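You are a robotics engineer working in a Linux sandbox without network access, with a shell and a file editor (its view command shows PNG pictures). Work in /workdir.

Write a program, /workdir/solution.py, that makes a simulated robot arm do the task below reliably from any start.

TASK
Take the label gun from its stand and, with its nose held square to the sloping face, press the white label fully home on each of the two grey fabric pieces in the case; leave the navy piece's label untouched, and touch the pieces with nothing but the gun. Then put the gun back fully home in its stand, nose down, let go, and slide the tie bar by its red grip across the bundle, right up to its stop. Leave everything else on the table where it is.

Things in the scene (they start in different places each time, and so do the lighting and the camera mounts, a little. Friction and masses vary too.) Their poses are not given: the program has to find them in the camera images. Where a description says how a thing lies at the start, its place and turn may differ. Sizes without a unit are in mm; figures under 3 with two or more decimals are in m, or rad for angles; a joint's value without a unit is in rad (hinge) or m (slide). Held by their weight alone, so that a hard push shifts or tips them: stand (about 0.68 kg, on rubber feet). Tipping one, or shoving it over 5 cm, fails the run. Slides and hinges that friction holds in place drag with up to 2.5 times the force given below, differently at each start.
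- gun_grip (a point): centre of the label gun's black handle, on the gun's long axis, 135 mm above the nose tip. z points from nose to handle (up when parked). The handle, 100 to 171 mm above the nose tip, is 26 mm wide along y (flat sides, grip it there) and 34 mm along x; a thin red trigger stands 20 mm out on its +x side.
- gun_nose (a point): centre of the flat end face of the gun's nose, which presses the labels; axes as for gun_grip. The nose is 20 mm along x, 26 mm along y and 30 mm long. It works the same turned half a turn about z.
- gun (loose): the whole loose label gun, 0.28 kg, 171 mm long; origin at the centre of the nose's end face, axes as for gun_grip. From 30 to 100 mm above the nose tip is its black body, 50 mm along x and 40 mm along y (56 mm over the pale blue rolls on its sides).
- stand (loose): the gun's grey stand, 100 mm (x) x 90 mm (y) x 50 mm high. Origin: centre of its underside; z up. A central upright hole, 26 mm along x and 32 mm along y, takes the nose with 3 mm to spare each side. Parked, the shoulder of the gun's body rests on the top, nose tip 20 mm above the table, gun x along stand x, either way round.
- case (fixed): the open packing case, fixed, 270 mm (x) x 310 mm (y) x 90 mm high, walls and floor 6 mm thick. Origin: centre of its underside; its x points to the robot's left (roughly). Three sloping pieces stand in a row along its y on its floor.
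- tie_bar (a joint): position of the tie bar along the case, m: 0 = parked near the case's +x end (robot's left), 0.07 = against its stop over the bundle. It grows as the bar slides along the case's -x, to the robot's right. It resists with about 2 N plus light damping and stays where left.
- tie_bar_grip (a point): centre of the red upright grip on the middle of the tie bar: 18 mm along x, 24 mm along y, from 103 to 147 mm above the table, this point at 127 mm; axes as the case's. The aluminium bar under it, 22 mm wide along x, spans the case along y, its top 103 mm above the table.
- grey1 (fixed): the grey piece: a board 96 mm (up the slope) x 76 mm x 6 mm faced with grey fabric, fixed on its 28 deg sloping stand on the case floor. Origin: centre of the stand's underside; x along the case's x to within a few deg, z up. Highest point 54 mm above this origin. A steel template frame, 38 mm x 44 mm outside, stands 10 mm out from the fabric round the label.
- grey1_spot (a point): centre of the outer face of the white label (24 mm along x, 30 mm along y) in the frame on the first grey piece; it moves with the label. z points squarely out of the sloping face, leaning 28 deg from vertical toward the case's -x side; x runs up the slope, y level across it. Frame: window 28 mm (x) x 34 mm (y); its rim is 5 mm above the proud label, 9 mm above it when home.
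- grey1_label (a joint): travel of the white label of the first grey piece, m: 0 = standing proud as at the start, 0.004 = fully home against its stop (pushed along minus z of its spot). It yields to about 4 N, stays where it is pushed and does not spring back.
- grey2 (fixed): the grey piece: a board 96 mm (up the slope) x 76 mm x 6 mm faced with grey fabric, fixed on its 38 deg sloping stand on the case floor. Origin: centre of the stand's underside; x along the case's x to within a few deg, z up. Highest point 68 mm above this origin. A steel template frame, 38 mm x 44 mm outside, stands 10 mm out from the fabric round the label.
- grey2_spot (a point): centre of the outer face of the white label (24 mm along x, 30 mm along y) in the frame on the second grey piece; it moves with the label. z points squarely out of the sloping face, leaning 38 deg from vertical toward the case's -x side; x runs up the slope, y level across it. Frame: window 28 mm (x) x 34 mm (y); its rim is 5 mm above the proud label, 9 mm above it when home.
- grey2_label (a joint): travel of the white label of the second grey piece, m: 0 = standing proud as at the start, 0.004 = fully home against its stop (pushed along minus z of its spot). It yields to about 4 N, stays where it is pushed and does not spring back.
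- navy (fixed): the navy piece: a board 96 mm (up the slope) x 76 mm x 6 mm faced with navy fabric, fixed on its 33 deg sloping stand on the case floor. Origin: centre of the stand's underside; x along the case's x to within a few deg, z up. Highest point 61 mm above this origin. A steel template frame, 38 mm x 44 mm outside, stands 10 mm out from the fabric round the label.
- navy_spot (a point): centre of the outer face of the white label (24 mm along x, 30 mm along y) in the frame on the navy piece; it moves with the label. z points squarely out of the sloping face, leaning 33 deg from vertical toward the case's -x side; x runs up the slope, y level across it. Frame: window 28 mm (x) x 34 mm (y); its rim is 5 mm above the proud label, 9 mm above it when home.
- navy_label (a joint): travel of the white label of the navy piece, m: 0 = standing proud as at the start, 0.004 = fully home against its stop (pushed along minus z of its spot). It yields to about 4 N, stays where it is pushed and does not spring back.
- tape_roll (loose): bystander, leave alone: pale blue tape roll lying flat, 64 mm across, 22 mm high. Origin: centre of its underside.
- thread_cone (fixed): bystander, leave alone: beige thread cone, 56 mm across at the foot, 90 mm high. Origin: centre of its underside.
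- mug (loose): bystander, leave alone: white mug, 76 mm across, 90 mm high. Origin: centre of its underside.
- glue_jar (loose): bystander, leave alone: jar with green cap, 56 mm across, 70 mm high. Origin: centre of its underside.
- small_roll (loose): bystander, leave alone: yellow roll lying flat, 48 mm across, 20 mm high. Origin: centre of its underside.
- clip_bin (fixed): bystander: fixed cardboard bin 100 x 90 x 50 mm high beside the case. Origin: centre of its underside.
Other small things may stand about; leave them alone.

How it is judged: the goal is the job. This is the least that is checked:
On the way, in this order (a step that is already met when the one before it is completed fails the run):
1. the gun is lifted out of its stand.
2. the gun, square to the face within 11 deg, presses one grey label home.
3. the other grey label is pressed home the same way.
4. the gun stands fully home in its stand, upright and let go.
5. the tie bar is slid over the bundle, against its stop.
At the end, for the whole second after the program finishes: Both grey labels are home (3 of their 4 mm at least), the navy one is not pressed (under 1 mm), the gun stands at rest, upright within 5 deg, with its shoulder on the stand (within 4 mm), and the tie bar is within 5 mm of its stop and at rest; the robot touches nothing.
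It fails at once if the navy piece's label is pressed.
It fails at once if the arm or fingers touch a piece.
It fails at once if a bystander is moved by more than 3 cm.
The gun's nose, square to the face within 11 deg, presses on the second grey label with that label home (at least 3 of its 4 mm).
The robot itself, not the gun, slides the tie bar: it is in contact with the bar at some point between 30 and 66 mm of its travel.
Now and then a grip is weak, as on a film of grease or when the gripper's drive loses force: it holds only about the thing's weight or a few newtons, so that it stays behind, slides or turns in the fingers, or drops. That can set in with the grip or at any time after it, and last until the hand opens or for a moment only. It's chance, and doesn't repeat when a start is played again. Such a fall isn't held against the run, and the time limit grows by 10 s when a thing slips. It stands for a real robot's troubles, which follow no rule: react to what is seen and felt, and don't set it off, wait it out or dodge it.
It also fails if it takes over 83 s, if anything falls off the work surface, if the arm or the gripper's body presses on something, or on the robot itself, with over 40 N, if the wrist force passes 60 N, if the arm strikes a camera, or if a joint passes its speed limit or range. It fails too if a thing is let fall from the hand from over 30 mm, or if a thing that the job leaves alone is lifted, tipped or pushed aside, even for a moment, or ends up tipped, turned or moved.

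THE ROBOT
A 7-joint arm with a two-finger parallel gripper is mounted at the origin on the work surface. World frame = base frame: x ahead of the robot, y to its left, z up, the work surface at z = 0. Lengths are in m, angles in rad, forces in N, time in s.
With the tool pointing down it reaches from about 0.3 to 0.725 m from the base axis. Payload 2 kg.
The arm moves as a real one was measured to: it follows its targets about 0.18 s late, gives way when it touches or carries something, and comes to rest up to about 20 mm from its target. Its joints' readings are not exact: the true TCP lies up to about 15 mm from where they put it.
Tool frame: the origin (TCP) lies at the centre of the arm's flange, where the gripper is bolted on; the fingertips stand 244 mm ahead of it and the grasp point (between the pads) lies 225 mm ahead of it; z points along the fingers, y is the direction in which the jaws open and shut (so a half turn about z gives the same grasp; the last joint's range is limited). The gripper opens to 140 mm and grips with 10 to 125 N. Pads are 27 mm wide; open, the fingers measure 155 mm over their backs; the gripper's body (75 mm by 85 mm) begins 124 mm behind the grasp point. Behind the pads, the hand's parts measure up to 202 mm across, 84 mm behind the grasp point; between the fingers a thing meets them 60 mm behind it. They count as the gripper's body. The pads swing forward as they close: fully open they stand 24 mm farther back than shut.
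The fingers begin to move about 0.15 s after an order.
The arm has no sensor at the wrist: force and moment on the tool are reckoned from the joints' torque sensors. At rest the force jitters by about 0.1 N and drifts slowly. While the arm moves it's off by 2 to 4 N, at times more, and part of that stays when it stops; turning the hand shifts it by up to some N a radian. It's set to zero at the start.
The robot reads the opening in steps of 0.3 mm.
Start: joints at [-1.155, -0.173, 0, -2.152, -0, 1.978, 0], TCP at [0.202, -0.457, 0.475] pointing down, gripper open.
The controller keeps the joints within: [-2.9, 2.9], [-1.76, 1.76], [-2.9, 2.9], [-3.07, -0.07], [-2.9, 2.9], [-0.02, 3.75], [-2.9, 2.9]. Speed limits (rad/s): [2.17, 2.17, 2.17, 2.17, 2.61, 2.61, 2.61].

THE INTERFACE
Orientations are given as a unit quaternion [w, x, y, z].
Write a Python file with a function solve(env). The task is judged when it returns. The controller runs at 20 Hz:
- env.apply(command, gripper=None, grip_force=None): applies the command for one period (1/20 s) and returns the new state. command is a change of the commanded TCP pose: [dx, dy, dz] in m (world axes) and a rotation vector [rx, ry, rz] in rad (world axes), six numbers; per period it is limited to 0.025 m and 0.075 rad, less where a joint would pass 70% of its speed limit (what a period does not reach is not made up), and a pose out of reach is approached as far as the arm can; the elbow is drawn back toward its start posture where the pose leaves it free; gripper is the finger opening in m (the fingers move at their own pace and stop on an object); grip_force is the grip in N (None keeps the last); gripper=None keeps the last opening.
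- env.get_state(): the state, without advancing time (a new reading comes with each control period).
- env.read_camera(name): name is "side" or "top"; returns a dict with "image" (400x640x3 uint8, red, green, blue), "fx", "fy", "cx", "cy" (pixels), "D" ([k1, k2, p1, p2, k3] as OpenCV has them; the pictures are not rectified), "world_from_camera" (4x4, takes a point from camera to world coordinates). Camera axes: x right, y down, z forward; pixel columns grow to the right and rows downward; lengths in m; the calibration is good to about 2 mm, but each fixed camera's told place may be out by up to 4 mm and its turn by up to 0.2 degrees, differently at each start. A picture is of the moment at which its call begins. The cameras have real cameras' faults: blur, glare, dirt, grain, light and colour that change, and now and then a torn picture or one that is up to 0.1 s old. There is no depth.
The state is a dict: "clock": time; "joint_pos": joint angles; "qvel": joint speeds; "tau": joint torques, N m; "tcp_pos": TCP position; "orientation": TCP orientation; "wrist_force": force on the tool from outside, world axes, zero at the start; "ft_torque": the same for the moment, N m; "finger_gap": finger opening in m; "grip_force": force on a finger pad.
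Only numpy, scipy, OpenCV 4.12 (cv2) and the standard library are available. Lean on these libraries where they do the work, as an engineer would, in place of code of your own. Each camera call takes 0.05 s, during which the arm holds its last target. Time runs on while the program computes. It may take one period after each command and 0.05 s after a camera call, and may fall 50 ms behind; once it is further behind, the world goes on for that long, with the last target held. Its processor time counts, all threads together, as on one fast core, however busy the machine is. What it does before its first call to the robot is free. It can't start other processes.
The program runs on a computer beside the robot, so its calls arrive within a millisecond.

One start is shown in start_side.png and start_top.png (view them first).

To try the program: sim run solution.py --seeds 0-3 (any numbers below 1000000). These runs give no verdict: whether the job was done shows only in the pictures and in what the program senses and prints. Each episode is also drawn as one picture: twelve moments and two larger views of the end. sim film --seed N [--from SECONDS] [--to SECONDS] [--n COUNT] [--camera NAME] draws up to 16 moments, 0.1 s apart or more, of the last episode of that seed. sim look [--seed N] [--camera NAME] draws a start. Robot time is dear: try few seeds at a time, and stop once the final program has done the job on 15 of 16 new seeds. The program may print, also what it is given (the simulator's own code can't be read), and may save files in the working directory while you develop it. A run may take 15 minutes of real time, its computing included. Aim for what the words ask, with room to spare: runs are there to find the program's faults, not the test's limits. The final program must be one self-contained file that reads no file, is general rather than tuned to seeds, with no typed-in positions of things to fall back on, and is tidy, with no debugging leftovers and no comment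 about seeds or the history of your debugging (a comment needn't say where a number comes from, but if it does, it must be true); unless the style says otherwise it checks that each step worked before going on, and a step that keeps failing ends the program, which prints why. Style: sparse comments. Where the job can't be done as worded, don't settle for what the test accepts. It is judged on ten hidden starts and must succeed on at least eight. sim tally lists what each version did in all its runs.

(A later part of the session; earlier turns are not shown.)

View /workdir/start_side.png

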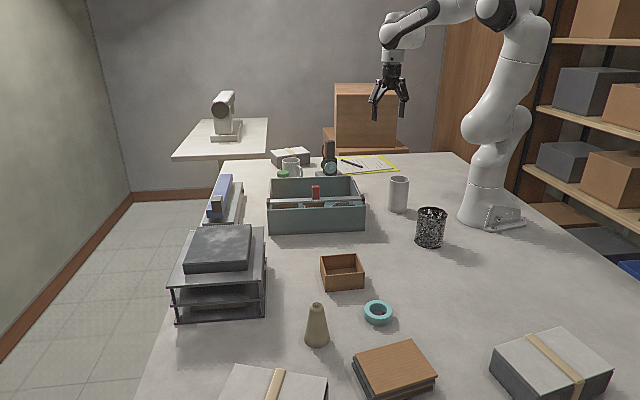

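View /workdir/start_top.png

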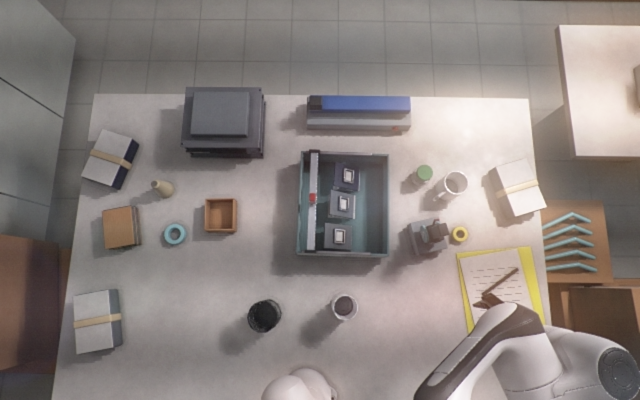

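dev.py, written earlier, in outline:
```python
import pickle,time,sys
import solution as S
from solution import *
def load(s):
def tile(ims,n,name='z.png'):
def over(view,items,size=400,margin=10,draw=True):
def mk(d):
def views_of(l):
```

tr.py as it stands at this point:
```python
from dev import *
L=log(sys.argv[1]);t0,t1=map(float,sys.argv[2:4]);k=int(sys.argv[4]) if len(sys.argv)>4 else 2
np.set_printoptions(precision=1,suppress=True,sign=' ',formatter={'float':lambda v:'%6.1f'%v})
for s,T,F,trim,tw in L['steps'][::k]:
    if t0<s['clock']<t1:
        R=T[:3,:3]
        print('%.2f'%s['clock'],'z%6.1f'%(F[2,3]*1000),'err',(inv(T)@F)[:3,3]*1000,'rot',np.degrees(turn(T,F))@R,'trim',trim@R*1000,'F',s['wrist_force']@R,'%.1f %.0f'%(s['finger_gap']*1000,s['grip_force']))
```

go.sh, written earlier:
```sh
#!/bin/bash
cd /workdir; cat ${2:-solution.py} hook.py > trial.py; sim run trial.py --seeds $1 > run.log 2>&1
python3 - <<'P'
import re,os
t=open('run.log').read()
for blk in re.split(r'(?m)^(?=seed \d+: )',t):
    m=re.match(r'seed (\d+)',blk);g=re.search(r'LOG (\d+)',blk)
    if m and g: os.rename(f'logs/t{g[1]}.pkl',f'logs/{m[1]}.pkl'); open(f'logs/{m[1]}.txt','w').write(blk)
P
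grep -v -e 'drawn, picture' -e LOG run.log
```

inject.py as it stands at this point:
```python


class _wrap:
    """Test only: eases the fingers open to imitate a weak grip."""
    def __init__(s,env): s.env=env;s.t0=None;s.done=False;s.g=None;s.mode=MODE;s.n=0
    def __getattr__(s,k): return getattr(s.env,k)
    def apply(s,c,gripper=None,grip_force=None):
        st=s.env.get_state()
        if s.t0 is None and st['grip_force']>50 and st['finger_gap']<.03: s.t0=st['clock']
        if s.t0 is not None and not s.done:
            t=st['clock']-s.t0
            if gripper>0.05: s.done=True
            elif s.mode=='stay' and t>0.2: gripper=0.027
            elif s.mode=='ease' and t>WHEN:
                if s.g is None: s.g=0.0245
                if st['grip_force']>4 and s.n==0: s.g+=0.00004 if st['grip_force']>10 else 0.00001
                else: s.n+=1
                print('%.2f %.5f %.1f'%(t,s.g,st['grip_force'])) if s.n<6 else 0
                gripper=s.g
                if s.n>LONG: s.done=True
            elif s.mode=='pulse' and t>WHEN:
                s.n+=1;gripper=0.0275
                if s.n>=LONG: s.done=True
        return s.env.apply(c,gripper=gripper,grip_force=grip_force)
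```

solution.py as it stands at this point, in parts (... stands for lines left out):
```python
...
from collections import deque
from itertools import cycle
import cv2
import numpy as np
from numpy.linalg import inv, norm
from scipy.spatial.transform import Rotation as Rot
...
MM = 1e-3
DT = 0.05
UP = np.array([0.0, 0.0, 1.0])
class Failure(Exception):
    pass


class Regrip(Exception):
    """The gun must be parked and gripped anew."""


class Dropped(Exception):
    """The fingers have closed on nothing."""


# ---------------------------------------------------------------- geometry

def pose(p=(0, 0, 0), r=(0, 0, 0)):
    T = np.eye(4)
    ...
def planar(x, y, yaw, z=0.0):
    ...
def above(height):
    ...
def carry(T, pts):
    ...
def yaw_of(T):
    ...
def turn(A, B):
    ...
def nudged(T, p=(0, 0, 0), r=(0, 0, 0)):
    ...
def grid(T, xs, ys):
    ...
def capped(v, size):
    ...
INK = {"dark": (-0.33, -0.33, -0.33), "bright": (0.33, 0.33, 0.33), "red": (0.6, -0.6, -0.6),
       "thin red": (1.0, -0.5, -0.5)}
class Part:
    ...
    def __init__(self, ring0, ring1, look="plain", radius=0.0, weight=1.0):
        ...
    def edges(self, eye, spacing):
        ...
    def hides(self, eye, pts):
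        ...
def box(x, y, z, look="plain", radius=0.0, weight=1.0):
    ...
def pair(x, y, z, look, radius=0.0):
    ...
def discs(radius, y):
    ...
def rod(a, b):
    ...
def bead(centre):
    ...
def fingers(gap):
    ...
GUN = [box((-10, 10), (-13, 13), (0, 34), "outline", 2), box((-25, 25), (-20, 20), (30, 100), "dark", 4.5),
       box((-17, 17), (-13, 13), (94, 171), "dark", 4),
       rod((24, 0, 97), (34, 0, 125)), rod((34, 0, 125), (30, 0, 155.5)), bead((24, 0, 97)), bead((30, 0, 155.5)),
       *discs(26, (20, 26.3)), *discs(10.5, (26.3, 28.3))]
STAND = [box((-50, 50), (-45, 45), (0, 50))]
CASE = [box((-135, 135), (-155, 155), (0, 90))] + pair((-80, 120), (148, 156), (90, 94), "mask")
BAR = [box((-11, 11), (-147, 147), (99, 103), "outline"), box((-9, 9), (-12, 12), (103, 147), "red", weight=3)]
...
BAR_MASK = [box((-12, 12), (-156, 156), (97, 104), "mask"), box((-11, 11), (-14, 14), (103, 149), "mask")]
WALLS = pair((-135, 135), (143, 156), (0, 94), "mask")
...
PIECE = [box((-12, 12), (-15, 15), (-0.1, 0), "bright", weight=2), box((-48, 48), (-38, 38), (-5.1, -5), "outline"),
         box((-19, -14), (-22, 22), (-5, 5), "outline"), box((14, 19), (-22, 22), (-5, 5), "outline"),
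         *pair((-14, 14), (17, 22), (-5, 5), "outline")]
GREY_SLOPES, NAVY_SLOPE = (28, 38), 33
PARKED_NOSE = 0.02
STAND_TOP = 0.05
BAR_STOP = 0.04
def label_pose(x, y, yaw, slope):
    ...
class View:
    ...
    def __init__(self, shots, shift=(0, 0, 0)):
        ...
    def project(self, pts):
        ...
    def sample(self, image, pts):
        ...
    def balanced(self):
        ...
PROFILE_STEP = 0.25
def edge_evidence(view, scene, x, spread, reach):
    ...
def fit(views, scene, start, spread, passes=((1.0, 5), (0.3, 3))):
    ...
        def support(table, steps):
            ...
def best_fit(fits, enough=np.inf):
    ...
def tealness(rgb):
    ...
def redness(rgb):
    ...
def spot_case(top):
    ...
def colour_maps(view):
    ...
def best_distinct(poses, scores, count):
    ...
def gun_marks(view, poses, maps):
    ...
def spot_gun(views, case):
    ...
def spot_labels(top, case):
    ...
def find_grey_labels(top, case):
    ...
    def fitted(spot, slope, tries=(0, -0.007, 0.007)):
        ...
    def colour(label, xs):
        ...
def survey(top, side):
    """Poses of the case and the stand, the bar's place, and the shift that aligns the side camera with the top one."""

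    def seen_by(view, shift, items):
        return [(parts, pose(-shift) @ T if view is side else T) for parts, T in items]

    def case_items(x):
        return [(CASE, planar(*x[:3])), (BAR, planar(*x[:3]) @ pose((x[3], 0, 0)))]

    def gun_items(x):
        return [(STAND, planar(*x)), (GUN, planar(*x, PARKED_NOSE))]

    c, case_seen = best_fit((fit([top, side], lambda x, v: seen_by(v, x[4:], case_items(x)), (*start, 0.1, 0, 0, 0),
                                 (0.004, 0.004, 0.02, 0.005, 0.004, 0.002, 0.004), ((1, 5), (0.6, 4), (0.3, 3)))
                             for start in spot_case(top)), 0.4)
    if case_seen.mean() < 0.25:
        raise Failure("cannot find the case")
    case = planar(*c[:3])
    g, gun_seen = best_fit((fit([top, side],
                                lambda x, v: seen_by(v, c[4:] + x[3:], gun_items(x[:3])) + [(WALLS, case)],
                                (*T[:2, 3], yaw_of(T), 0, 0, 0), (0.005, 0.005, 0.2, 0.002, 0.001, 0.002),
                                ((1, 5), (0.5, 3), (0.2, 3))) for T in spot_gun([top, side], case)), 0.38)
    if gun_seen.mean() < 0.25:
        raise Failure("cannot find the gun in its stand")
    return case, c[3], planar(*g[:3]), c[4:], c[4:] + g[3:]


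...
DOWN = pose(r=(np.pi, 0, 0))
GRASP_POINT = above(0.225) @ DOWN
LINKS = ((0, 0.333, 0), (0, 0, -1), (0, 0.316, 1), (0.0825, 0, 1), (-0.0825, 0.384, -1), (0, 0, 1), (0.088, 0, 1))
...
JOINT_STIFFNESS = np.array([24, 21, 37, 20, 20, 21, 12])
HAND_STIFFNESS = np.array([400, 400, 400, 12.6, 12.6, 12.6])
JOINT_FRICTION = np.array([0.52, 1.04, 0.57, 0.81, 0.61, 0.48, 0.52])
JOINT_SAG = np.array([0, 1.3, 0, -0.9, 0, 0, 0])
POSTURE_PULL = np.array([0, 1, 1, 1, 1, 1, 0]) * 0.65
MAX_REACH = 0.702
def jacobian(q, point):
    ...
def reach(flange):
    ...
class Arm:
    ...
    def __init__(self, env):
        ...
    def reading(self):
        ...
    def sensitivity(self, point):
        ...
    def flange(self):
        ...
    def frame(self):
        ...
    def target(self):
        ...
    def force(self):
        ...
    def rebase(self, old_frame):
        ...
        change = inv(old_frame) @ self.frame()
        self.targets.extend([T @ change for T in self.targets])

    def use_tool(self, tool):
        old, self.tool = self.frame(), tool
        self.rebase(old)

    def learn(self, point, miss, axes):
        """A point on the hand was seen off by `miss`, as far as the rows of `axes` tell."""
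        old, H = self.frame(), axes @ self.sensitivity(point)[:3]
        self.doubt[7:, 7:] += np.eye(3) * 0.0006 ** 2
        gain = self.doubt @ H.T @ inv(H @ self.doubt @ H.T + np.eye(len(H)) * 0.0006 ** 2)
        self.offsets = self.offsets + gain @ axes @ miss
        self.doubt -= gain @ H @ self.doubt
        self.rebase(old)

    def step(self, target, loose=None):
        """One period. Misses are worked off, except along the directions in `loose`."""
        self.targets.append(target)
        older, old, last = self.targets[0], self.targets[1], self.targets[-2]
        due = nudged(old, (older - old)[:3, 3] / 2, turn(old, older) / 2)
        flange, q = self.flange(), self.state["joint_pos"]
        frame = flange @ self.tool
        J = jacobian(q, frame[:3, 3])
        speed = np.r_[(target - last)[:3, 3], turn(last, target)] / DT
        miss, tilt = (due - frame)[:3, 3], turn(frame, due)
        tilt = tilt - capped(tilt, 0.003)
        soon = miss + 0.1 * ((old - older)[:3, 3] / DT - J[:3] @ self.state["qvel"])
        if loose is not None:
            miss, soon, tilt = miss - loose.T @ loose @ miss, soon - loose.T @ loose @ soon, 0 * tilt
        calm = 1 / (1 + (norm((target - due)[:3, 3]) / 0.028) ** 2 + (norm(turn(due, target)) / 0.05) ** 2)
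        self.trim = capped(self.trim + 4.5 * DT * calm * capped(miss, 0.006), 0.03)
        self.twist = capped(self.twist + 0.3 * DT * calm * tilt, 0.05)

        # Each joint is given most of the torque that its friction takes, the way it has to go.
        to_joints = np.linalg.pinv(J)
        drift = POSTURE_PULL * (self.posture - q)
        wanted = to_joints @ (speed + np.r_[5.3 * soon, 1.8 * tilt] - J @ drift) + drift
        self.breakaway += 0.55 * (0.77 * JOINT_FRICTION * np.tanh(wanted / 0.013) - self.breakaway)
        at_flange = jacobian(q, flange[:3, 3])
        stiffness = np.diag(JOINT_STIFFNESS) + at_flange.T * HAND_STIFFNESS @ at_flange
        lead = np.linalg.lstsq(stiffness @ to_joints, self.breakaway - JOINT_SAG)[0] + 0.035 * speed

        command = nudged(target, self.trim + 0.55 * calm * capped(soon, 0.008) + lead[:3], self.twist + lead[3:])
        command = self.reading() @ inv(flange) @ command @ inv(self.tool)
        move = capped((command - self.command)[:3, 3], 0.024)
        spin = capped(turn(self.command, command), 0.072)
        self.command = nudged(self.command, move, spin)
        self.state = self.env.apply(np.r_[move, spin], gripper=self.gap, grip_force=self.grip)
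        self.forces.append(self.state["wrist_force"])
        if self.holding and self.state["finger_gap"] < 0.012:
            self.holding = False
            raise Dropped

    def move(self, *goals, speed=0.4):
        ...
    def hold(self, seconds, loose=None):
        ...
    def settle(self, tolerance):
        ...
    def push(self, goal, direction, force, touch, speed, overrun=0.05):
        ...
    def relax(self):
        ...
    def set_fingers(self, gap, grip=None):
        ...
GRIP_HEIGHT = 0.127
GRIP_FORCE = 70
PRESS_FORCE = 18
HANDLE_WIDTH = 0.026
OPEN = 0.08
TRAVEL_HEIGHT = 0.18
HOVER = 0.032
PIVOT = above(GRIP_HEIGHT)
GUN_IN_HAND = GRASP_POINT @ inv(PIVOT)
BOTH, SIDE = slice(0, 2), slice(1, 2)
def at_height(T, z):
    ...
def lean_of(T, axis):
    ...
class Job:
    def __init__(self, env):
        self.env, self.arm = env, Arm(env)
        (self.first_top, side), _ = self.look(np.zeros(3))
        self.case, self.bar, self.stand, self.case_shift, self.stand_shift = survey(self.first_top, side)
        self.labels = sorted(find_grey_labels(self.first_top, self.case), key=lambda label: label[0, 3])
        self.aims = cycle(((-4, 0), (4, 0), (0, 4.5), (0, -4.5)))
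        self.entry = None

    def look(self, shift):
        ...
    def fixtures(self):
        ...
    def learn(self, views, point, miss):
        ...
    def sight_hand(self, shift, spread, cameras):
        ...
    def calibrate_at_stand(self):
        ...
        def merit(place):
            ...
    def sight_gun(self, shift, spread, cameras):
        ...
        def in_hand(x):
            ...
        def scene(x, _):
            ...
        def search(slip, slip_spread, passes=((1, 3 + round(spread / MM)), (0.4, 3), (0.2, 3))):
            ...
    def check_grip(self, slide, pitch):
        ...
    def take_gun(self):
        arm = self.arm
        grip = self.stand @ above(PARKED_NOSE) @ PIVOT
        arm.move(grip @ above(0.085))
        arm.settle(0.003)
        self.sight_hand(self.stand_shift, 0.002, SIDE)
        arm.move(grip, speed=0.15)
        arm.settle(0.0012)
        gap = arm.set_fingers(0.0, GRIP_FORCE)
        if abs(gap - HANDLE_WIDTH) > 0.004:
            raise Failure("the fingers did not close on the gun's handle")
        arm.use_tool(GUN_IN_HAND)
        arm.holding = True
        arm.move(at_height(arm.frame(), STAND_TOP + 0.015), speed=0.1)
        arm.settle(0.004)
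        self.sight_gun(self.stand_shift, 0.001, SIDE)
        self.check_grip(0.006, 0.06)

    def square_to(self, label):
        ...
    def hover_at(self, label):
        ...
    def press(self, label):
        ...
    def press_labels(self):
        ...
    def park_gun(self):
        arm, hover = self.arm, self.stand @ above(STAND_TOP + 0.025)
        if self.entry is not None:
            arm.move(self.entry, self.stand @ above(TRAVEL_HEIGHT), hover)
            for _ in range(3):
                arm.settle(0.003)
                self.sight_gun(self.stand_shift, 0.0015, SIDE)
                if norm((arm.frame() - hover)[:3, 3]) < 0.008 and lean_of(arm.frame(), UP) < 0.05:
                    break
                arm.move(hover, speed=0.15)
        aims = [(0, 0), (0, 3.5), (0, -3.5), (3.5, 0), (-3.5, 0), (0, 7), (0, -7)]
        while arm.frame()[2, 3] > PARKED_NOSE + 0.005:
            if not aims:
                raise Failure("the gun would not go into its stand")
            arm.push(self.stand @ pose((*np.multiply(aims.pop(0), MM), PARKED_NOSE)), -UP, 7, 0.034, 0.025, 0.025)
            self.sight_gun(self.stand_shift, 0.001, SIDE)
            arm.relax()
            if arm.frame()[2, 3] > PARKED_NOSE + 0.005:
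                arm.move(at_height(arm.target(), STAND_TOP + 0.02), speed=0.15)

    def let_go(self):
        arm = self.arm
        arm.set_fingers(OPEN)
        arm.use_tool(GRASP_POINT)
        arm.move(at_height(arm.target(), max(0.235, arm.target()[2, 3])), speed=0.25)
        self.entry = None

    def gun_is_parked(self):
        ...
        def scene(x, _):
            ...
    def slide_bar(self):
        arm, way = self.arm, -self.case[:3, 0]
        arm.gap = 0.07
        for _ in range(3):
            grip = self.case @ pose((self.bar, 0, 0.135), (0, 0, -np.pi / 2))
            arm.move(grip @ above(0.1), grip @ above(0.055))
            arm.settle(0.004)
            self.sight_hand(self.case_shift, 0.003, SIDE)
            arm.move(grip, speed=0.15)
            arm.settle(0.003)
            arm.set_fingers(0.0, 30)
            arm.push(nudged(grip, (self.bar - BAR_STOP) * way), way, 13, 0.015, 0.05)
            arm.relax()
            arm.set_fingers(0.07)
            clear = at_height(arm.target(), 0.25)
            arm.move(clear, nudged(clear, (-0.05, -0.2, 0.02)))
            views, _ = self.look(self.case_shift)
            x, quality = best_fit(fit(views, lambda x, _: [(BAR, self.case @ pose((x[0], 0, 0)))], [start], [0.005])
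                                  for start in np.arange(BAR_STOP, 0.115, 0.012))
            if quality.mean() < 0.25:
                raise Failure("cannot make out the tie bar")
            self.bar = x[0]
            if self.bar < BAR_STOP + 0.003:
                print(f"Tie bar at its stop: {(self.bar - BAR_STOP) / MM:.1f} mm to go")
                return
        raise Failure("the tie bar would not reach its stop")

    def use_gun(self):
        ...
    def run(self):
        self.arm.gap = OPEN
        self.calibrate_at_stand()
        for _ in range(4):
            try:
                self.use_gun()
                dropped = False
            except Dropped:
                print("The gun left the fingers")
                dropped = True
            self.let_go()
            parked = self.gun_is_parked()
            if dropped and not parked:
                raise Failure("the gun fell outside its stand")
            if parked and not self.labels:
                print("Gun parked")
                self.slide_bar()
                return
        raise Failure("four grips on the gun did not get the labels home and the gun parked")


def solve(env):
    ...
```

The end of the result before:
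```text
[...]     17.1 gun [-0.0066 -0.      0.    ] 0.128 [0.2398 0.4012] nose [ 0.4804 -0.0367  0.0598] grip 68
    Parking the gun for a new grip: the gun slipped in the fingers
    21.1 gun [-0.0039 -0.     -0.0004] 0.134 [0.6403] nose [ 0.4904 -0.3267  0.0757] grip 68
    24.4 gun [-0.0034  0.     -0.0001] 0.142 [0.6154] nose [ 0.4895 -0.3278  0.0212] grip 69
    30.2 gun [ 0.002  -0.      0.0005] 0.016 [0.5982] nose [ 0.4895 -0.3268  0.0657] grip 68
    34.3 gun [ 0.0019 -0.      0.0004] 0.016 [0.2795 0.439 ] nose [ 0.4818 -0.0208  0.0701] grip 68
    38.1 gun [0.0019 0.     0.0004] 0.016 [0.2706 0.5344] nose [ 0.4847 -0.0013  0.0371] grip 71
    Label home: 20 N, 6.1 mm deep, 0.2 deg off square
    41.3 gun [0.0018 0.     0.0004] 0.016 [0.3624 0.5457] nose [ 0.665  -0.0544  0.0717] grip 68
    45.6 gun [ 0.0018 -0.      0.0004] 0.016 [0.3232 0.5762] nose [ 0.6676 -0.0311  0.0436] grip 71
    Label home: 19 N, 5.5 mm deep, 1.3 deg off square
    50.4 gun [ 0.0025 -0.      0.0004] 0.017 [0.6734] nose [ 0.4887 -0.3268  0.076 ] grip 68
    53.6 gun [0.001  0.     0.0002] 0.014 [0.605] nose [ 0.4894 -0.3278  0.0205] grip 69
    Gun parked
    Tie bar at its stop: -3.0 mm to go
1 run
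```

```bash
cd /workdir && export OMP_NUM_THREADS=1 OPENBLAS_NUM_THREADS=1; python3 - <<'E' 2>/dev/null
from dev import *
def raw(st):
    T=pose(st['tcp_pos']);T[:3,:3]=Rot.from_quat(st['orientation'],scalar_first=True).as_matrix();return T
for sd in (103,104,100,101,102,105,106,107,17,24,29,65):
    L=log(sd);stand=L['looks'][1]['job']['stand'];print(sd)
    prev=None;out=[]
    for st,T,F,_,_ in L['steps']:
        z=F[2,3]
        if abs(st['finger_gap']-.0255)<.003 and norm((F-stand)[:2,3])<.02 and prev is not None and (prev-.052)*(z-.052)<0 and abs(prev-z)<.02:
            r=carry(inv(stand),(raw(st)@GUN_IN_HAND)[:3,3]);f=carry(inv(stand),F[:3,3])
            print('   %.1f'%st['clock'],'up  ' if z>prev else 'down','raw',(r[:2]*1e3).round(1),'frame',(f[:2]*1e3).round(1),'q3 %.2f'%st['joint_pos'][2])
        prev=z
E
```

```text
103
   7.7 up   raw [ -7.7 -16.9] frame [-0.2  0.2] q3 0.04
   13.9 up   raw [ -8.8 -16.9] frame [-1.5  0.3] q3 0.01
   35.9 down raw [ -6.  -14.7] frame [-0.5  0.2] q3 -0.02
   37.5 up   raw [ -5.8 -14.3] frame [-0.2  0.7] q3 -0.02
   38.5 down raw [ -5.  -10.7] frame [0.5 4.2] q3 -0.02
   40.0 up   raw [ -5.7 -10.6] frame [-1.3  4.4] q3 -0.02
   41.0 down raw [ -4.3 -18.8] frame [ 0.2 -3.8] q3 -0.02
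104
   7.5 up   raw [ -3.2 -10.8] frame [-1.  -0.4] q3 0.07
   22.2 down raw [ 18.7 -11.3] frame [-0.5 -0. ] q3 -0.01
   29.6 up   raw [ -1.7 -10.7] frame [-0.3  1.1] q3 0.01
   51.5 down raw [-0.8 -8.9] frame [-0.1  0. ] q3 0.07
100
   7.6 up   raw [-8.  -1.1] frame [-1.2  0.3] q3 0.05
   27.6 down raw [-9.  -3.7] frame [ 0.  -0.2] q3 0.02
101
   9.4 up   raw [  4.5 -11.5] frame [-0.5 -1. ] q3 0.10
   31.9 down raw [  5.5 -12.3] frame [0.6 0.5] q3 0.24
102
   9.6 up   raw [ -0.2 -14.2] frame [ 0. -1.] q3 0.09
   31.4 down raw [  0.1 -14.3] frame [1.1 0.8] q3 0.17
105
   9.1 up   raw [ -1.3 -15.6] frame [ 0.4 -1.3] q3 0.11
   30.9 down raw [ -1.7 -14.7] frame [-0.  -0.2] q3 0.24
106
   10.0 up   raw [ 4.7 -8. ] frame [ 0.4 -1.3] q3 0.11
   32.5 down raw [ 4.8 -7.6] frame [0.3 0.1] q3 0.28
107
   9.7 up   raw [ 3.1 -4.9] frame [ 0.3 -0.7] q3 0.11
   31.7 down raw [ 2.1 -5. ] frame [-0.5 -0.2] q3 0.49
17
   7.2 up   raw [ -3.4 -12.6] frame [-1.9 -0.4] q3 0.06
   28.5 down raw [ -1.8 -12.5] frame [-0.5 -0. ] q3 0.04
24
   9.3 up   raw [ 13.9 -11. ] frame [ 0.4 -1.2] q3 0.11
   32.1 down raw [ 14.3 -10.6] frame [-0.2 -0.3] q3 0.29
29
   9.2 up   raw [ 6.5 -7.3] frame [ 0.2 -0.6] q3 0.16
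   31.3 down raw [ 5.  -8.3] frame [ 0.4 -0.2] q3 0.50
65
   7.5 up   raw [ -6.9 -13.2] frame [-0.9 -1.3] q3 0.06
   29.3 down raw [ -8.2 -12.5] frame [-0.7 -0.1] q3 0.06
```

```bash
cd /workdir && python3 - <<'E'
s=open('solution.py').read()
def rep(a,b):
    global s
    assert s.count(a)==1,(s.count(a),a)
    s=s.replace(a,b)
rep('''        self.doubt[7:, 7:] += np.eye(3) * 0.0006 ** 2
        gain = self.doubt @ H.T @ inv(H @ self.doubt @ H.T + np.eye(len(H)) * 0.0006 ** 2)
        self.offsets = self.offsets + gain @ axes @ miss
        self.doubt -= gain @ H @ self.doubt
        self.rebase(old)
''','''        doubt = self.doubt + np.diag([0] * 7 + [0.0006] * 3) ** 2
        gain = doubt @ H.T @ inv(H @ doubt @ H.T + np.eye(len(H)) * 0.0006 ** 2)
        self.believe(self.offsets + gain @ axes @ miss, doubt - gain @ H @ doubt)
''')
rep('''        old, H = self.frame(), axes @ self.sensitivity(point)[:3]
''','''        H = axes @ self.sensitivity(point)[:3]
''')
rep('''    def learn(self, point, miss, axes):
''','''    def believe(self, offsets, doubt):
        old, self.offsets, self.doubt = self.frame(), offsets, doubt
        self.rebase(old)

    def learn(self, point, miss, axes):
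''')
rep('''        self.entry = None

    def look''','''        self.entry = self.belief_at_stand = None

    def look''')
rep('''        self.check_grip(0.006, 0.06)
''','''        self.belief_at_stand = arm.offsets, arm.doubt
        self.check_grip(0.006, 0.06)
''')
rep('''            arm.move(self.entry, self.stand @ above(TRAVEL_HEIGHT), hover)
''','''            # The corrections that held when the nose left the hole lead it back in.
            arm.believe(*self.belief_at_stand)
            arm.move(self.entry, self.stand @ above(TRAVEL_HEIGHT), hover)
''')
open('solution.py','w').write(s)
E
sed -i "s/print('%.2f %.5f %.1f'%(t,s.g,st\['grip_force'\])) if s.n<6 else 0/pass/; s/s.g=0.0245/s.g=0.0257/" inject.py
(cat solution.py inject.py; echo "MODE='pulse';WHEN=3.5;LONG=2") > inj.py; ./go.sh 100 inj.py | cut -c1-170
(cat solution.py inject.py; echo "MODE='ease';WHEN=2.0;LONG=9999") > inj.py; ./go.sh 105 inj.py | cut -c1-170
```

```text
seed 100: ran (66.73 s, 2.23 s of it while the program computed)
  peaks (forces smoothed over 0.04 s; joint_speed as a share of its limit): {'wrist_N': 20.62, 'joint_speed': 0.49}
  printed:
    8.2 gun [ 0.0006 -0.     -0.0007] 0.002 [0.5973] nose [ 0.5532 -0.367   0.0642] grip 68
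    12.0 gun [-0.0082 -0.     -0.0391] 0.231 [0.2777 0.479 ] nose [ 0.4663 -0.064   0.023 ] grip 70
    Parking the gun for a new grip: the gun slipped in the fingers
    16.0 gun [-0.018  -0.     -0.0391] 0.122 [0.6017] nose [ 0.5569 -0.365   0.0744] grip 70
    17.7 gun [-0.0172  0.     -0.0392] 0.127 [0.6217] nose [ 0.5539 -0.3665  0.0754] grip 70
    20.0 gun [-0.0181  0.     -0.0394] 0.127 [0.5662] nose [ 0.5544 -0.3672  0.049 ] grip 71
    22.4 gun [-0.018   0.     -0.0396] 0.128 [0.5471] nose [ 0.554  -0.3632  0.0493] grip 71
    26.0 gun [-0.0175 -0.     -0.0396] 0.133 [0.5274] nose [ 0.5558 -0.3699  0.0203] grip 71
    32.7 gun [ 0.002  -0.     -0.0002] 0.0 [0.6103] nose [ 0.5566 -0.3661  0.0646] grip 68
    36.2 gun [ 0.002  -0.     -0.0002] 0.001 [0.3954 0.4689] nose [ 0.4726 -0.0465  0.0745] grip 68
    40.1 gun [ 0.002  -0.     -0.0001] 0.0 [0.4048 0.5271] nose [ 0.4756 -0.031   0.0387] grip 71
    Label home: 19 N, 3.8 mm deep, 0.2 deg off square
    43.0 gun [ 0.0021 -0.     -0.0001] 0.0 [0.4019 0.4789] nose [ 0.5679 -0.0617  0.0753] grip 68
    47.0 gun [ 0.0021 -0.     -0.0001] 0.0 [0.3989 0.5742] nose [ 0.5712 -0.0426  0.0451] grip 71
    Label home: 19 N, 3.2 mm deep, 0.6 deg off square
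    50.9 gun [ 0.0016 -0.     -0.0002] 0.001 [0.5965] nose [ 0.5544 -0.367   0.0771] grip 68
    54.2 gun [ 0.0032 -0.     -0.0002] 0.016 [0.5216] nose [ 0.5538 -0.367   0.0201] grip 69
    Gun parked
    Tie bar at its stop: -1.3 mm to go
1 run
seed 105: ran (16.87 s, 1.18 s of it while the program computed)
  peaks (forces smoothed over 0.04 s; joint_speed as a share of its limit): {'wrist_N': 5.19, 'joint_speed': 0.71}
  printed:
    10.6 gun [ 0.0016 -0.     -0.0008] 0.001 [0.5984] nose [0.5382 0.3103 0.0619] grip 68
    Stopped: cannot make out the gun in the hand
1 run
```

```bash
cd /workdir && export OMP_NUM_THREADS=1 OPENBLAS_NUM_THREADS=1; python3 tr.py 105 11 16 3 2>/dev/null| cut -c1-8,115-; python3 - <<'E'
from dev import *
ims=[]
for sd,k in ((105,-1),(100,4)):
    L=log(sd);l=L['looks'][k];print(l['state']['clock'])
    kk=k%len(L['looks']);vs=[v for i,v in L['fits'] if i==kk][-1]
    items=[([mk(p) for p in ps],T) for ps,T in vs[0][1]]
    for v in views_of(l): ims.append(over(v,items,480,35))
tile(ims,4)
E
```

View /workdir/z.png

```text
11.10 z  -2.7] 25.1 68
11.25 z  -0.4] 25.1 68
11.40 z  -1.2] 25.1 68
11.55 z  -2.5] 25.9 16
11.70 z  -2.5] 25.9 13
11.85 z  -2.8] 26.2 9
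12.00 z  -1.4] 26.2 1
12.15 z   1.4] 26.2 0
12.30 z   1.6] 26.2 0
12.45 z   1.6] 26.2 0
12.60 z   2.8] 26.2 0
12.75 z   2.3] 26.2 0
12.90 z   3.0] 26.2 0
13.05 z   4.3] 26.2 0
13.20 z   3.5] 26.2 0
13.35 z   1.4] 26.2 0
13.50 z   0.8] 26.2 0
13.65 z   2.9] 26.2 0
13.80 z   1.2] 26.2 0
13.95 z   2.9] 26.2 0
14.10 z   3.4] 26.2 0
14.25 z   2.5] 26.2 0
14.40 z   1.7] 26.2 0
14.55 z   1.9] 26.2 0
14.9
11.3917
```

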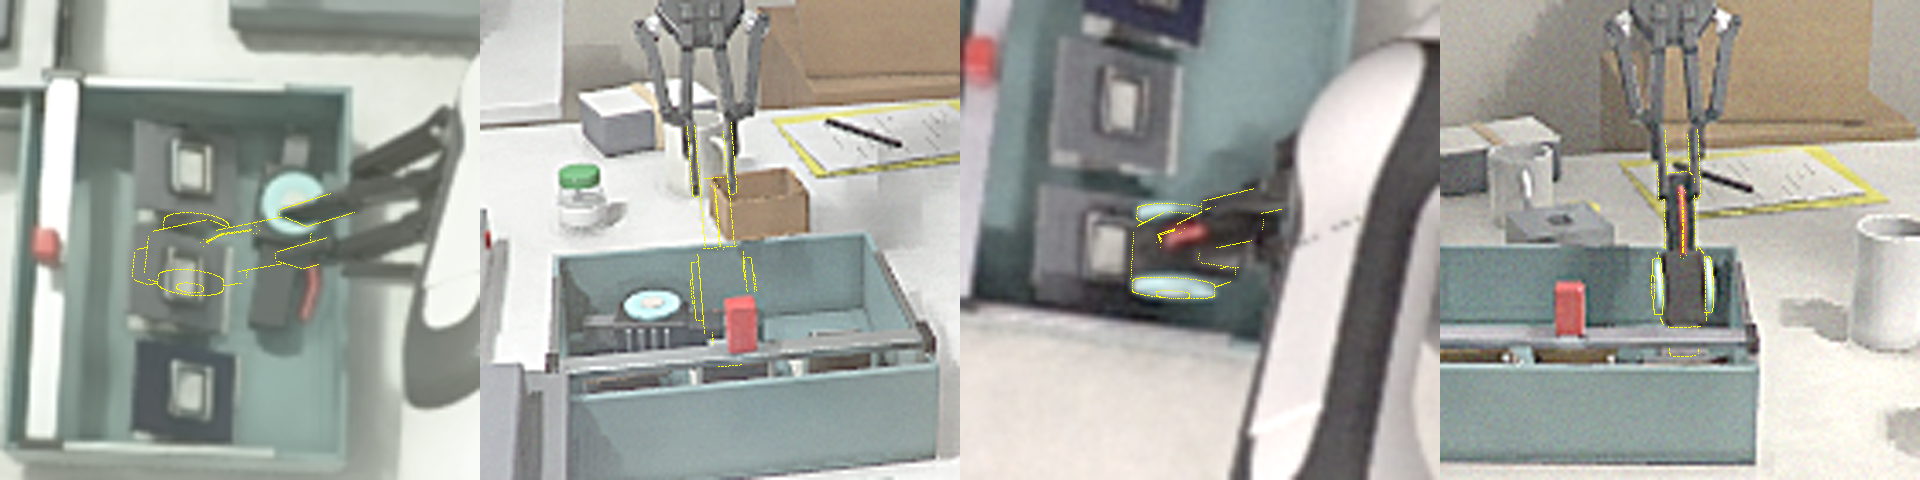

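```bash
cd /workdir && python3 - <<'E'
s=open('solution.py').read()
def rep(a,b):
    global s
    assert s.count(a)==1,(s.count(a),a)
    s=s.replace(a,b)
rep('''class Dropped(Exception):
    """The fingers have closed on nothing."""''','''class EmptyHand(Exception):
    """The gun's handle is not between the fingers."""''')
rep("            raise Dropped\n",'            raise EmptyHand("the gun left the fingers")\n')
rep('raise Failure("the fingers did not close on','raise EmptyHand("the fingers did not close on')
rep('''                dropped = False
            except Dropped:
                print("The gun left the fingers")
                dropped = True
''','''                lost = False
            except EmptyHand as reason:
                print("Looking for the gun in its stand:", reason)
                lost = True
''')
rep('''            if dropped and not parked:
                raise Failure("the gun fell outside its stand")''','''            if lost and not parked:
                raise Failure("the gun is neither in the hand nor in its stand")''')
rep('''print(f"Tie bar at its stop: {(self.bar - BAR_STOP) / MM:.1f} mm to go")''','''print(f"Tie bar at its stop: seen {abs(self.bar - BAR_STOP) / MM:.1f} mm from it")''')
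rep('''    """Poses of the case and the stand, the bar's place, and the shift that aligns the side camera with the top one."""''',
'''    """The case's pose, the bar's place, the stand's pose, and the side camera's shift at the case and at the stand.

    The shifts bring the side camera into line with the top one.
    """''')
open('solution.py','w').write(s)
E
sed -n '/^GRIP_HEIGHT/,$p' solution.py; awk 'length>120{print FILENAME": "FNR}' solution.py; python3 -m pyflakes solution.py 2>&1 | head
```

```text
GRIP_HEIGHT = 0.127
GRIP_FORCE = 70
PRESS_FORCE = 18
HANDLE_WIDTH = 0.026
OPEN = 0.08
TRAVEL_HEIGHT = 0.18
HOVER = 0.032
PIVOT = above(GRIP_HEIGHT)
GUN_IN_HAND = GRASP_POINT @ inv(PIVOT)
BOTH, SIDE = slice(0, 2), slice(1, 2)


def at_height(T, z):
    return nudged(T, (z - T[2, 3]) * UP)


def lean_of(T, axis):
    return np.arccos(np.clip(T[:3, 2] @ axis, -1, 1))


class Job:
    def __init__(self, env):
        self.env, self.arm = env, Arm(env)
        (self.first_top, side), _ = self.look(np.zeros(3))
        self.case, self.bar, self.stand, self.case_shift, self.stand_shift = survey(self.first_top, side)
        self.labels = sorted(find_grey_labels(self.first_top, self.case), key=lambda label: label[0, 3])
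        self.aims = cycle(((-4, 0), (4, 0), (0, 4.5), (0, -4.5)))
        self.entry = self.belief_at_stand = None

    def look(self, shift):
        """Both cameras' views, and the flange's pose as they were taken."""
        shots, flanges = [], []
        for _ in range(3):
            top = self.env.read_camera("top")
            self.arm.state = self.env.get_state()
            flanges.append(self.arm.flange())
            shots.append((top, self.env.read_camera("side")))
        top, side = zip(*shots)
        return [View(top), View(side, shift)], flanges[1]

    def fixtures(self):
        return [(WALLS, self.case), (BAR_MASK, self.case @ pose((self.bar, 0, 0)))]

    def learn(self, views, point, miss):
        across = np.linalg.svd([point - views[0].eye])[2][1:]
        self.arm.learn(point, miss, across if len(views) == 1 else np.eye(3))

    def sight_hand(self, shift, spread, cameras):
        """Corrects the arm's readings by the pads' place in the pictures. Returns whether they were made out."""
        views, flange = self.look(shift)
        parts = fingers(self.arm.state["finger_gap"])
        x, quality = fit(views[cameras], lambda x, _: [(parts, pose(x) @ flange)], np.zeros(3), np.full(3, spread),
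                         ((1, 3 + round(spread / MM)), (0.002 / spread, 3)))
        if quality[0] < 0.3:
            return False
        self.learn(views[cameras], carry(flange, GRASP_POINT[:3, 3]), x)
        return True

    def calibrate_at_stand(self):
        """The arm hides an upright hand from the top camera, so the hand is leant out over bare table."""
        arm, top = self.arm, self.first_top
        grey = top.balanced().mean(2)
        bare = np.minimum(grey, 1) - 8 * cv2.blur(np.abs(cv2.Laplacian(cv2.blur(grey, (3, 3)), -1, ksize=3)), (3, 3))
        outward = np.sign(self.stand[1, 3])
        places = [nudged(self.stand, (dx, outward * dy, 0.24), (-outward * 0.35, 0, 0))
                  for dx in (-0.16, -0.12, -0.08, -0.04, 0, 0.04) for dy in (-0.04, 0, 0.04)]
        places = [place for place in places if reach(place @ inv(arm.tool)) < MAX_REACH - 0.02]

        def merit(place):
            tip = grid(place @ pose((0, -outward * 0.045, 0), (np.pi / 2, 0, 0)),
                       np.linspace(-0.035, 0.035, 15), np.linspace(-0.05, 0.03, 15))
            return top.sample(bare, tip).mean() - 2 * norm((place - self.stand)[:2, 3])

        for place in sorted(places, key=merit, reverse=True)[:3]:
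            arm.move(place)
            arm.settle(0.004)
            if self.sight_hand(self.stand_shift, 0.007, BOTH):
                return
        raise Failure("cannot make out the fingers")

    def sight_gun(self, shift, spread, cameras):
        """Locates the held gun and makes its nose the arm's working frame."""
        arm = self.arm
        views, flange = self.look(shift)
        views, parts, grip = views[cameras], fingers(arm.state["finger_gap"]), arm.tool @ PIVOT

        def in_hand(x):
            return grip @ pose((x[3], 0, x[4]), (0, x[5], 0)) @ inv(PIVOT)

        def scene(x, _):
            hand = nudged(flange @ grip, x[:3], x[6:]) @ inv(grip)
            return [(parts, hand), (GUN, hand @ in_hand(x))] + self.fixtures()

        def search(slip, slip_spread, passes=((1, 3 + round(spread / MM)), (0.4, 3), (0.2, 3))):
            spreads = np.r_[[spread] * 3, slip_spread, [0.005] * 3]
            return fit(views, scene, np.r_[0, 0, 0, slip, 0, 0, 0], spreads, passes)

        # At the stand the side camera sees the gun's place in the fingers face on. Over the case only
        # a large slip can be told from noise.
        face_on = cameras == SIDE
        x, quality = search((0, 0, 0), (0.002, 0.002, 0.02) if face_on else (0.0003, 0.0003, 0.002))
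        slips = [(0, 0, 0)] if face_on else [(0, 0, 0), (0, 0, 0.2), (0, -0.012, 0)]
        if quality.mean() < (0.42 if face_on else 0.3):
            seated = carry(inv(grip), GRASP_POINT[:3, 3])[2]
            slips = [(0, seated + slide, pitch)
                     for slide in (-0.048, -0.03, -0.012, 0.004) for pitch in np.linspace(-0.6, 0.6, 7)]
        quick = [(1, 6)] if len(slips) > 3 else [(1, 6), (0.3, 3)]
        rough, _ = best_fit(search(slip, (0.004, 0.007, 0.08), quick) for slip in slips)
        moved, moved_quality = search(rough[3:6], (0.002, 0.003, 0.04))
        gain = moved_quality.mean() - quality.mean()
        if gain > 0.02 and (face_on or abs(moved[5]) > 0.12 or gain > 0.05):
            x, quality = moved, moved_quality
        if quality.mean() < 0.2:
            raise Failure("cannot make out the gun in the hand")
        middle = (0, 0, 0.07)
        expected = carry(flange @ in_hand(x), middle)
        arm.use_tool(in_hand(x))
        self.learn(views, expected, carry(scene(x, None)[1][1], middle) - expected)

    def check_grip(self, slide, pitch):
        slip = inv(GRASP_POINT) @ self.arm.tool @ PIVOT
        if norm(slip[:3, 3]) > slide or lean_of(slip, UP) > pitch:
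            raise Regrip("the gun slipped in the fingers")
        if self.arm.state["grip_force"] < GRIP_FORCE / 3:
            raise Regrip("the grip has lost its force")

    def take_gun(self):
        arm = self.arm
        grip = self.stand @ above(PARKED_NOSE) @ PIVOT
        arm.move(grip @ above(0.085))
        arm.settle(0.003)
        self.sight_hand(self.stand_shift, 0.002, SIDE)
        arm.move(grip, speed=0.15)
        arm.settle(0.0012)
        gap = arm.set_fingers(0.0, GRIP_FORCE)
        if abs(gap - HANDLE_WIDTH) > 0.004:
            raise EmptyHand("the fingers did not close on the gun's handle")
        arm.use_tool(GUN_IN_HAND)
        arm.holding = True
        arm.move(at_height(arm.frame(), STAND_TOP + 0.015), speed=0.1)
        arm.settle(0.004)
        self.sight_gun(self.stand_shift, 0.001, SIDE)
        self.belief_at_stand = arm.offsets, arm.doubt
        self.check_grip(0.006, 0.06)

    def square_to(self, label):
        """The gun's pose on a label, leant toward the robot only as far as the arm's reach demands."""
        for lean in np.radians(np.arange(0, 7.1, 0.5)):
            gun = label @ pose(r=(-lean, 0, 0))
            if reach(nudged(gun, HOVER * label[:3, 2]) @ inv(self.arm.tool)) < MAX_REACH:
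                break
        return gun

    def hover_at(self, label):
        return nudged(self.square_to(label), HOVER * label[:3, 2])

    def press(self, label):
        arm, normal = self.arm, label[:3, 2]
        for retry in range(3):
            arm.settle(0.004)
            self.sight_gun(self.case_shift, 0.004, BOTH)
            self.check_grip(0.025, 0.12)
            aim = label[:3, :2] @ next(self.aims) * MM if retry else 0
            felt = arm.push(nudged(self.square_to(label), aim), -normal, PRESS_FORCE, 0.009, 0.022)
            self.sight_gun(self.case_shift, 0.002, BOTH)
            depth, lean = -carry(inv(label), arm.frame()[:3, 3])[2], lean_of(arm.frame(), normal)
            arm.relax()
            arm.move(nudged(arm.target(), 0.014 * normal), nudged(arm.target(), (HOVER + depth) * normal), speed=0.15)
            # The nose is 4 mm deep on a label that is home, and 5 mm high on the frame's rim.
            home = felt > 0.75 * PRESS_FORCE and depth > 0 and lean < np.radians(9.5)
            print("Label home:" if home else "Press not confirmed:",
                  f"{felt:.0f} N, {depth / MM:.1f} mm deep, {np.degrees(lean):.1f} deg off square")
            if home:
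                return
        raise Regrip("a label would not go home")

    def press_labels(self):
        arm = self.arm
        self.entry = at_height(self.hover_at(self.labels[0]), TRAVEL_HEIGHT)
        self.entry[0, 3] = min(self.entry[0, 3], self.case[0, 3])
        route = [at_height(arm.target(), TRAVEL_HEIGHT), self.entry]
        while self.labels:
            arm.move(*route, self.hover_at(self.labels[0]))
            self.press(self.labels[0])
            self.labels.pop(0)
            route = [nudged(arm.target(), 0.02 * UP)]

    def park_gun(self):
        arm, hover = self.arm, self.stand @ above(STAND_TOP + 0.025)
        if self.entry is not None:
            # The corrections that held when the nose left the hole lead it back in.
            arm.believe(*self.belief_at_stand)
            arm.move(self.entry, self.stand @ above(TRAVEL_HEIGHT), hover)
            for _ in range(3):
                arm.settle(0.003)
                self.sight_gun(self.stand_shift, 0.0015, SIDE)
                if norm((arm.frame() - hover)[:3, 3]) < 0.008 and lean_of(arm.frame(), UP) < 0.05:
                    break
                arm.move(hover, speed=0.15)
        aims = [(0, 0), (0, 3.5), (0, -3.5), (3.5, 0), (-3.5, 0), (0, 7), (0, -7)]
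        while arm.frame()[2, 3] > PARKED_NOSE + 0.005:
            if not aims:
                raise Failure("the gun would not go into its stand")
            arm.push(self.stand @ pose((*np.multiply(aims.pop(0), MM), PARKED_NOSE)), -UP, 7, 0.034, 0.025, 0.025)
            self.sight_gun(self.stand_shift, 0.001, SIDE)
            arm.relax()
            if arm.frame()[2, 3] > PARKED_NOSE + 0.005:
                arm.move(at_height(arm.target(), STAND_TOP + 0.02), speed=0.15)

    def let_go(self):
        arm = self.arm
        arm.set_fingers(OPEN)
        arm.use_tool(GRASP_POINT)
        arm.move(at_height(arm.target(), max(0.235, arm.target()[2, 3])), speed=0.25)
        self.entry = None

    def gun_is_parked(self):
        views, _ = self.look(self.stand_shift)
        home = self.stand @ above(STAND_TOP)

        def scene(x, _):
            return [(GUN, home @ pose(x[:3], x[3:]) @ above(PARKED_NOSE - STAND_TOP))] + self.fixtures()

        x, quality = fit(views[SIDE], scene, np.zeros(6), (0.003, 0.001, 0.004, 0.01, 0.05, 0.05))
        return quality[0] > 0.25 and x[2] < 0.004 and norm(x[3:5]) < np.radians(4)

    def slide_bar(self):
        arm, way = self.arm, -self.case[:3, 0]
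        arm.gap = 0.07
        for _ in range(3):
            grip = self.case @ pose((self.bar, 0, 0.135), (0, 0, -np.pi / 2))
            arm.move(grip @ above(0.1), grip @ above(0.055))
            arm.settle(0.004)
            self.sight_hand(self.case_shift, 0.003, SIDE)
            arm.move(grip, speed=0.15)
            arm.settle(0.003)
            arm.set_fingers(0.0, 30)
            arm.push(nudged(grip, (self.bar - BAR_STOP) * way), way, 13, 0.015, 0.05)
            arm.relax()
            arm.set_fingers(0.07)
            clear = at_height(arm.target(), 0.25)
            arm.move(clear, nudged(clear, (-0.05, -0.2, 0.02)))
            views, _ = self.look(self.case_shift)
            x, quality = best_fit(fit(views, lambda x, _: [(BAR, self.case @ pose((x[0], 0, 0)))], [start], [0.005])
                                  for start in np.arange(BAR_STOP, 0.115, 0.012))
            if quality.mean() < 0.25:
                raise Failure("cannot make out the tie bar")
            self.bar = x[0]
            if self.bar < BAR_STOP + 0.003:
                print(f"Tie bar at its stop: seen {abs(self.bar - BAR_STOP) / MM:.1f} mm from it")
                return
        raise Failure("the tie bar would not reach its stop")

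    def use_gun(self):
        try:
            self.take_gun()
            if self.labels:
                self.press_labels()
        except Regrip as reason:
            print("Parking the gun for a new grip:", reason)
        self.park_gun()

    def run(self):
        self.arm.gap = OPEN
        self.calibrate_at_stand()
        for _ in range(4):
            try:
                self.use_gun()
                lost = False
            except EmptyHand as reason:
                print("Looking for the gun in its stand:", reason)
                lost = True
            self.let_go()
            parked = self.gun_is_parked()
            if lost and not parked:
                raise Failure("the gun is neither in the hand nor in its stand")
            if parked and not self.labels:
                print("Gun parked")
                self.slide_bar()
                return
        raise Failure("four grips on the gun did not get the labels home and the gun parked")


def solve(env):
    try:
        Job(env).run()
    except Failure as failure:
        print("Stopped:", failure)
```

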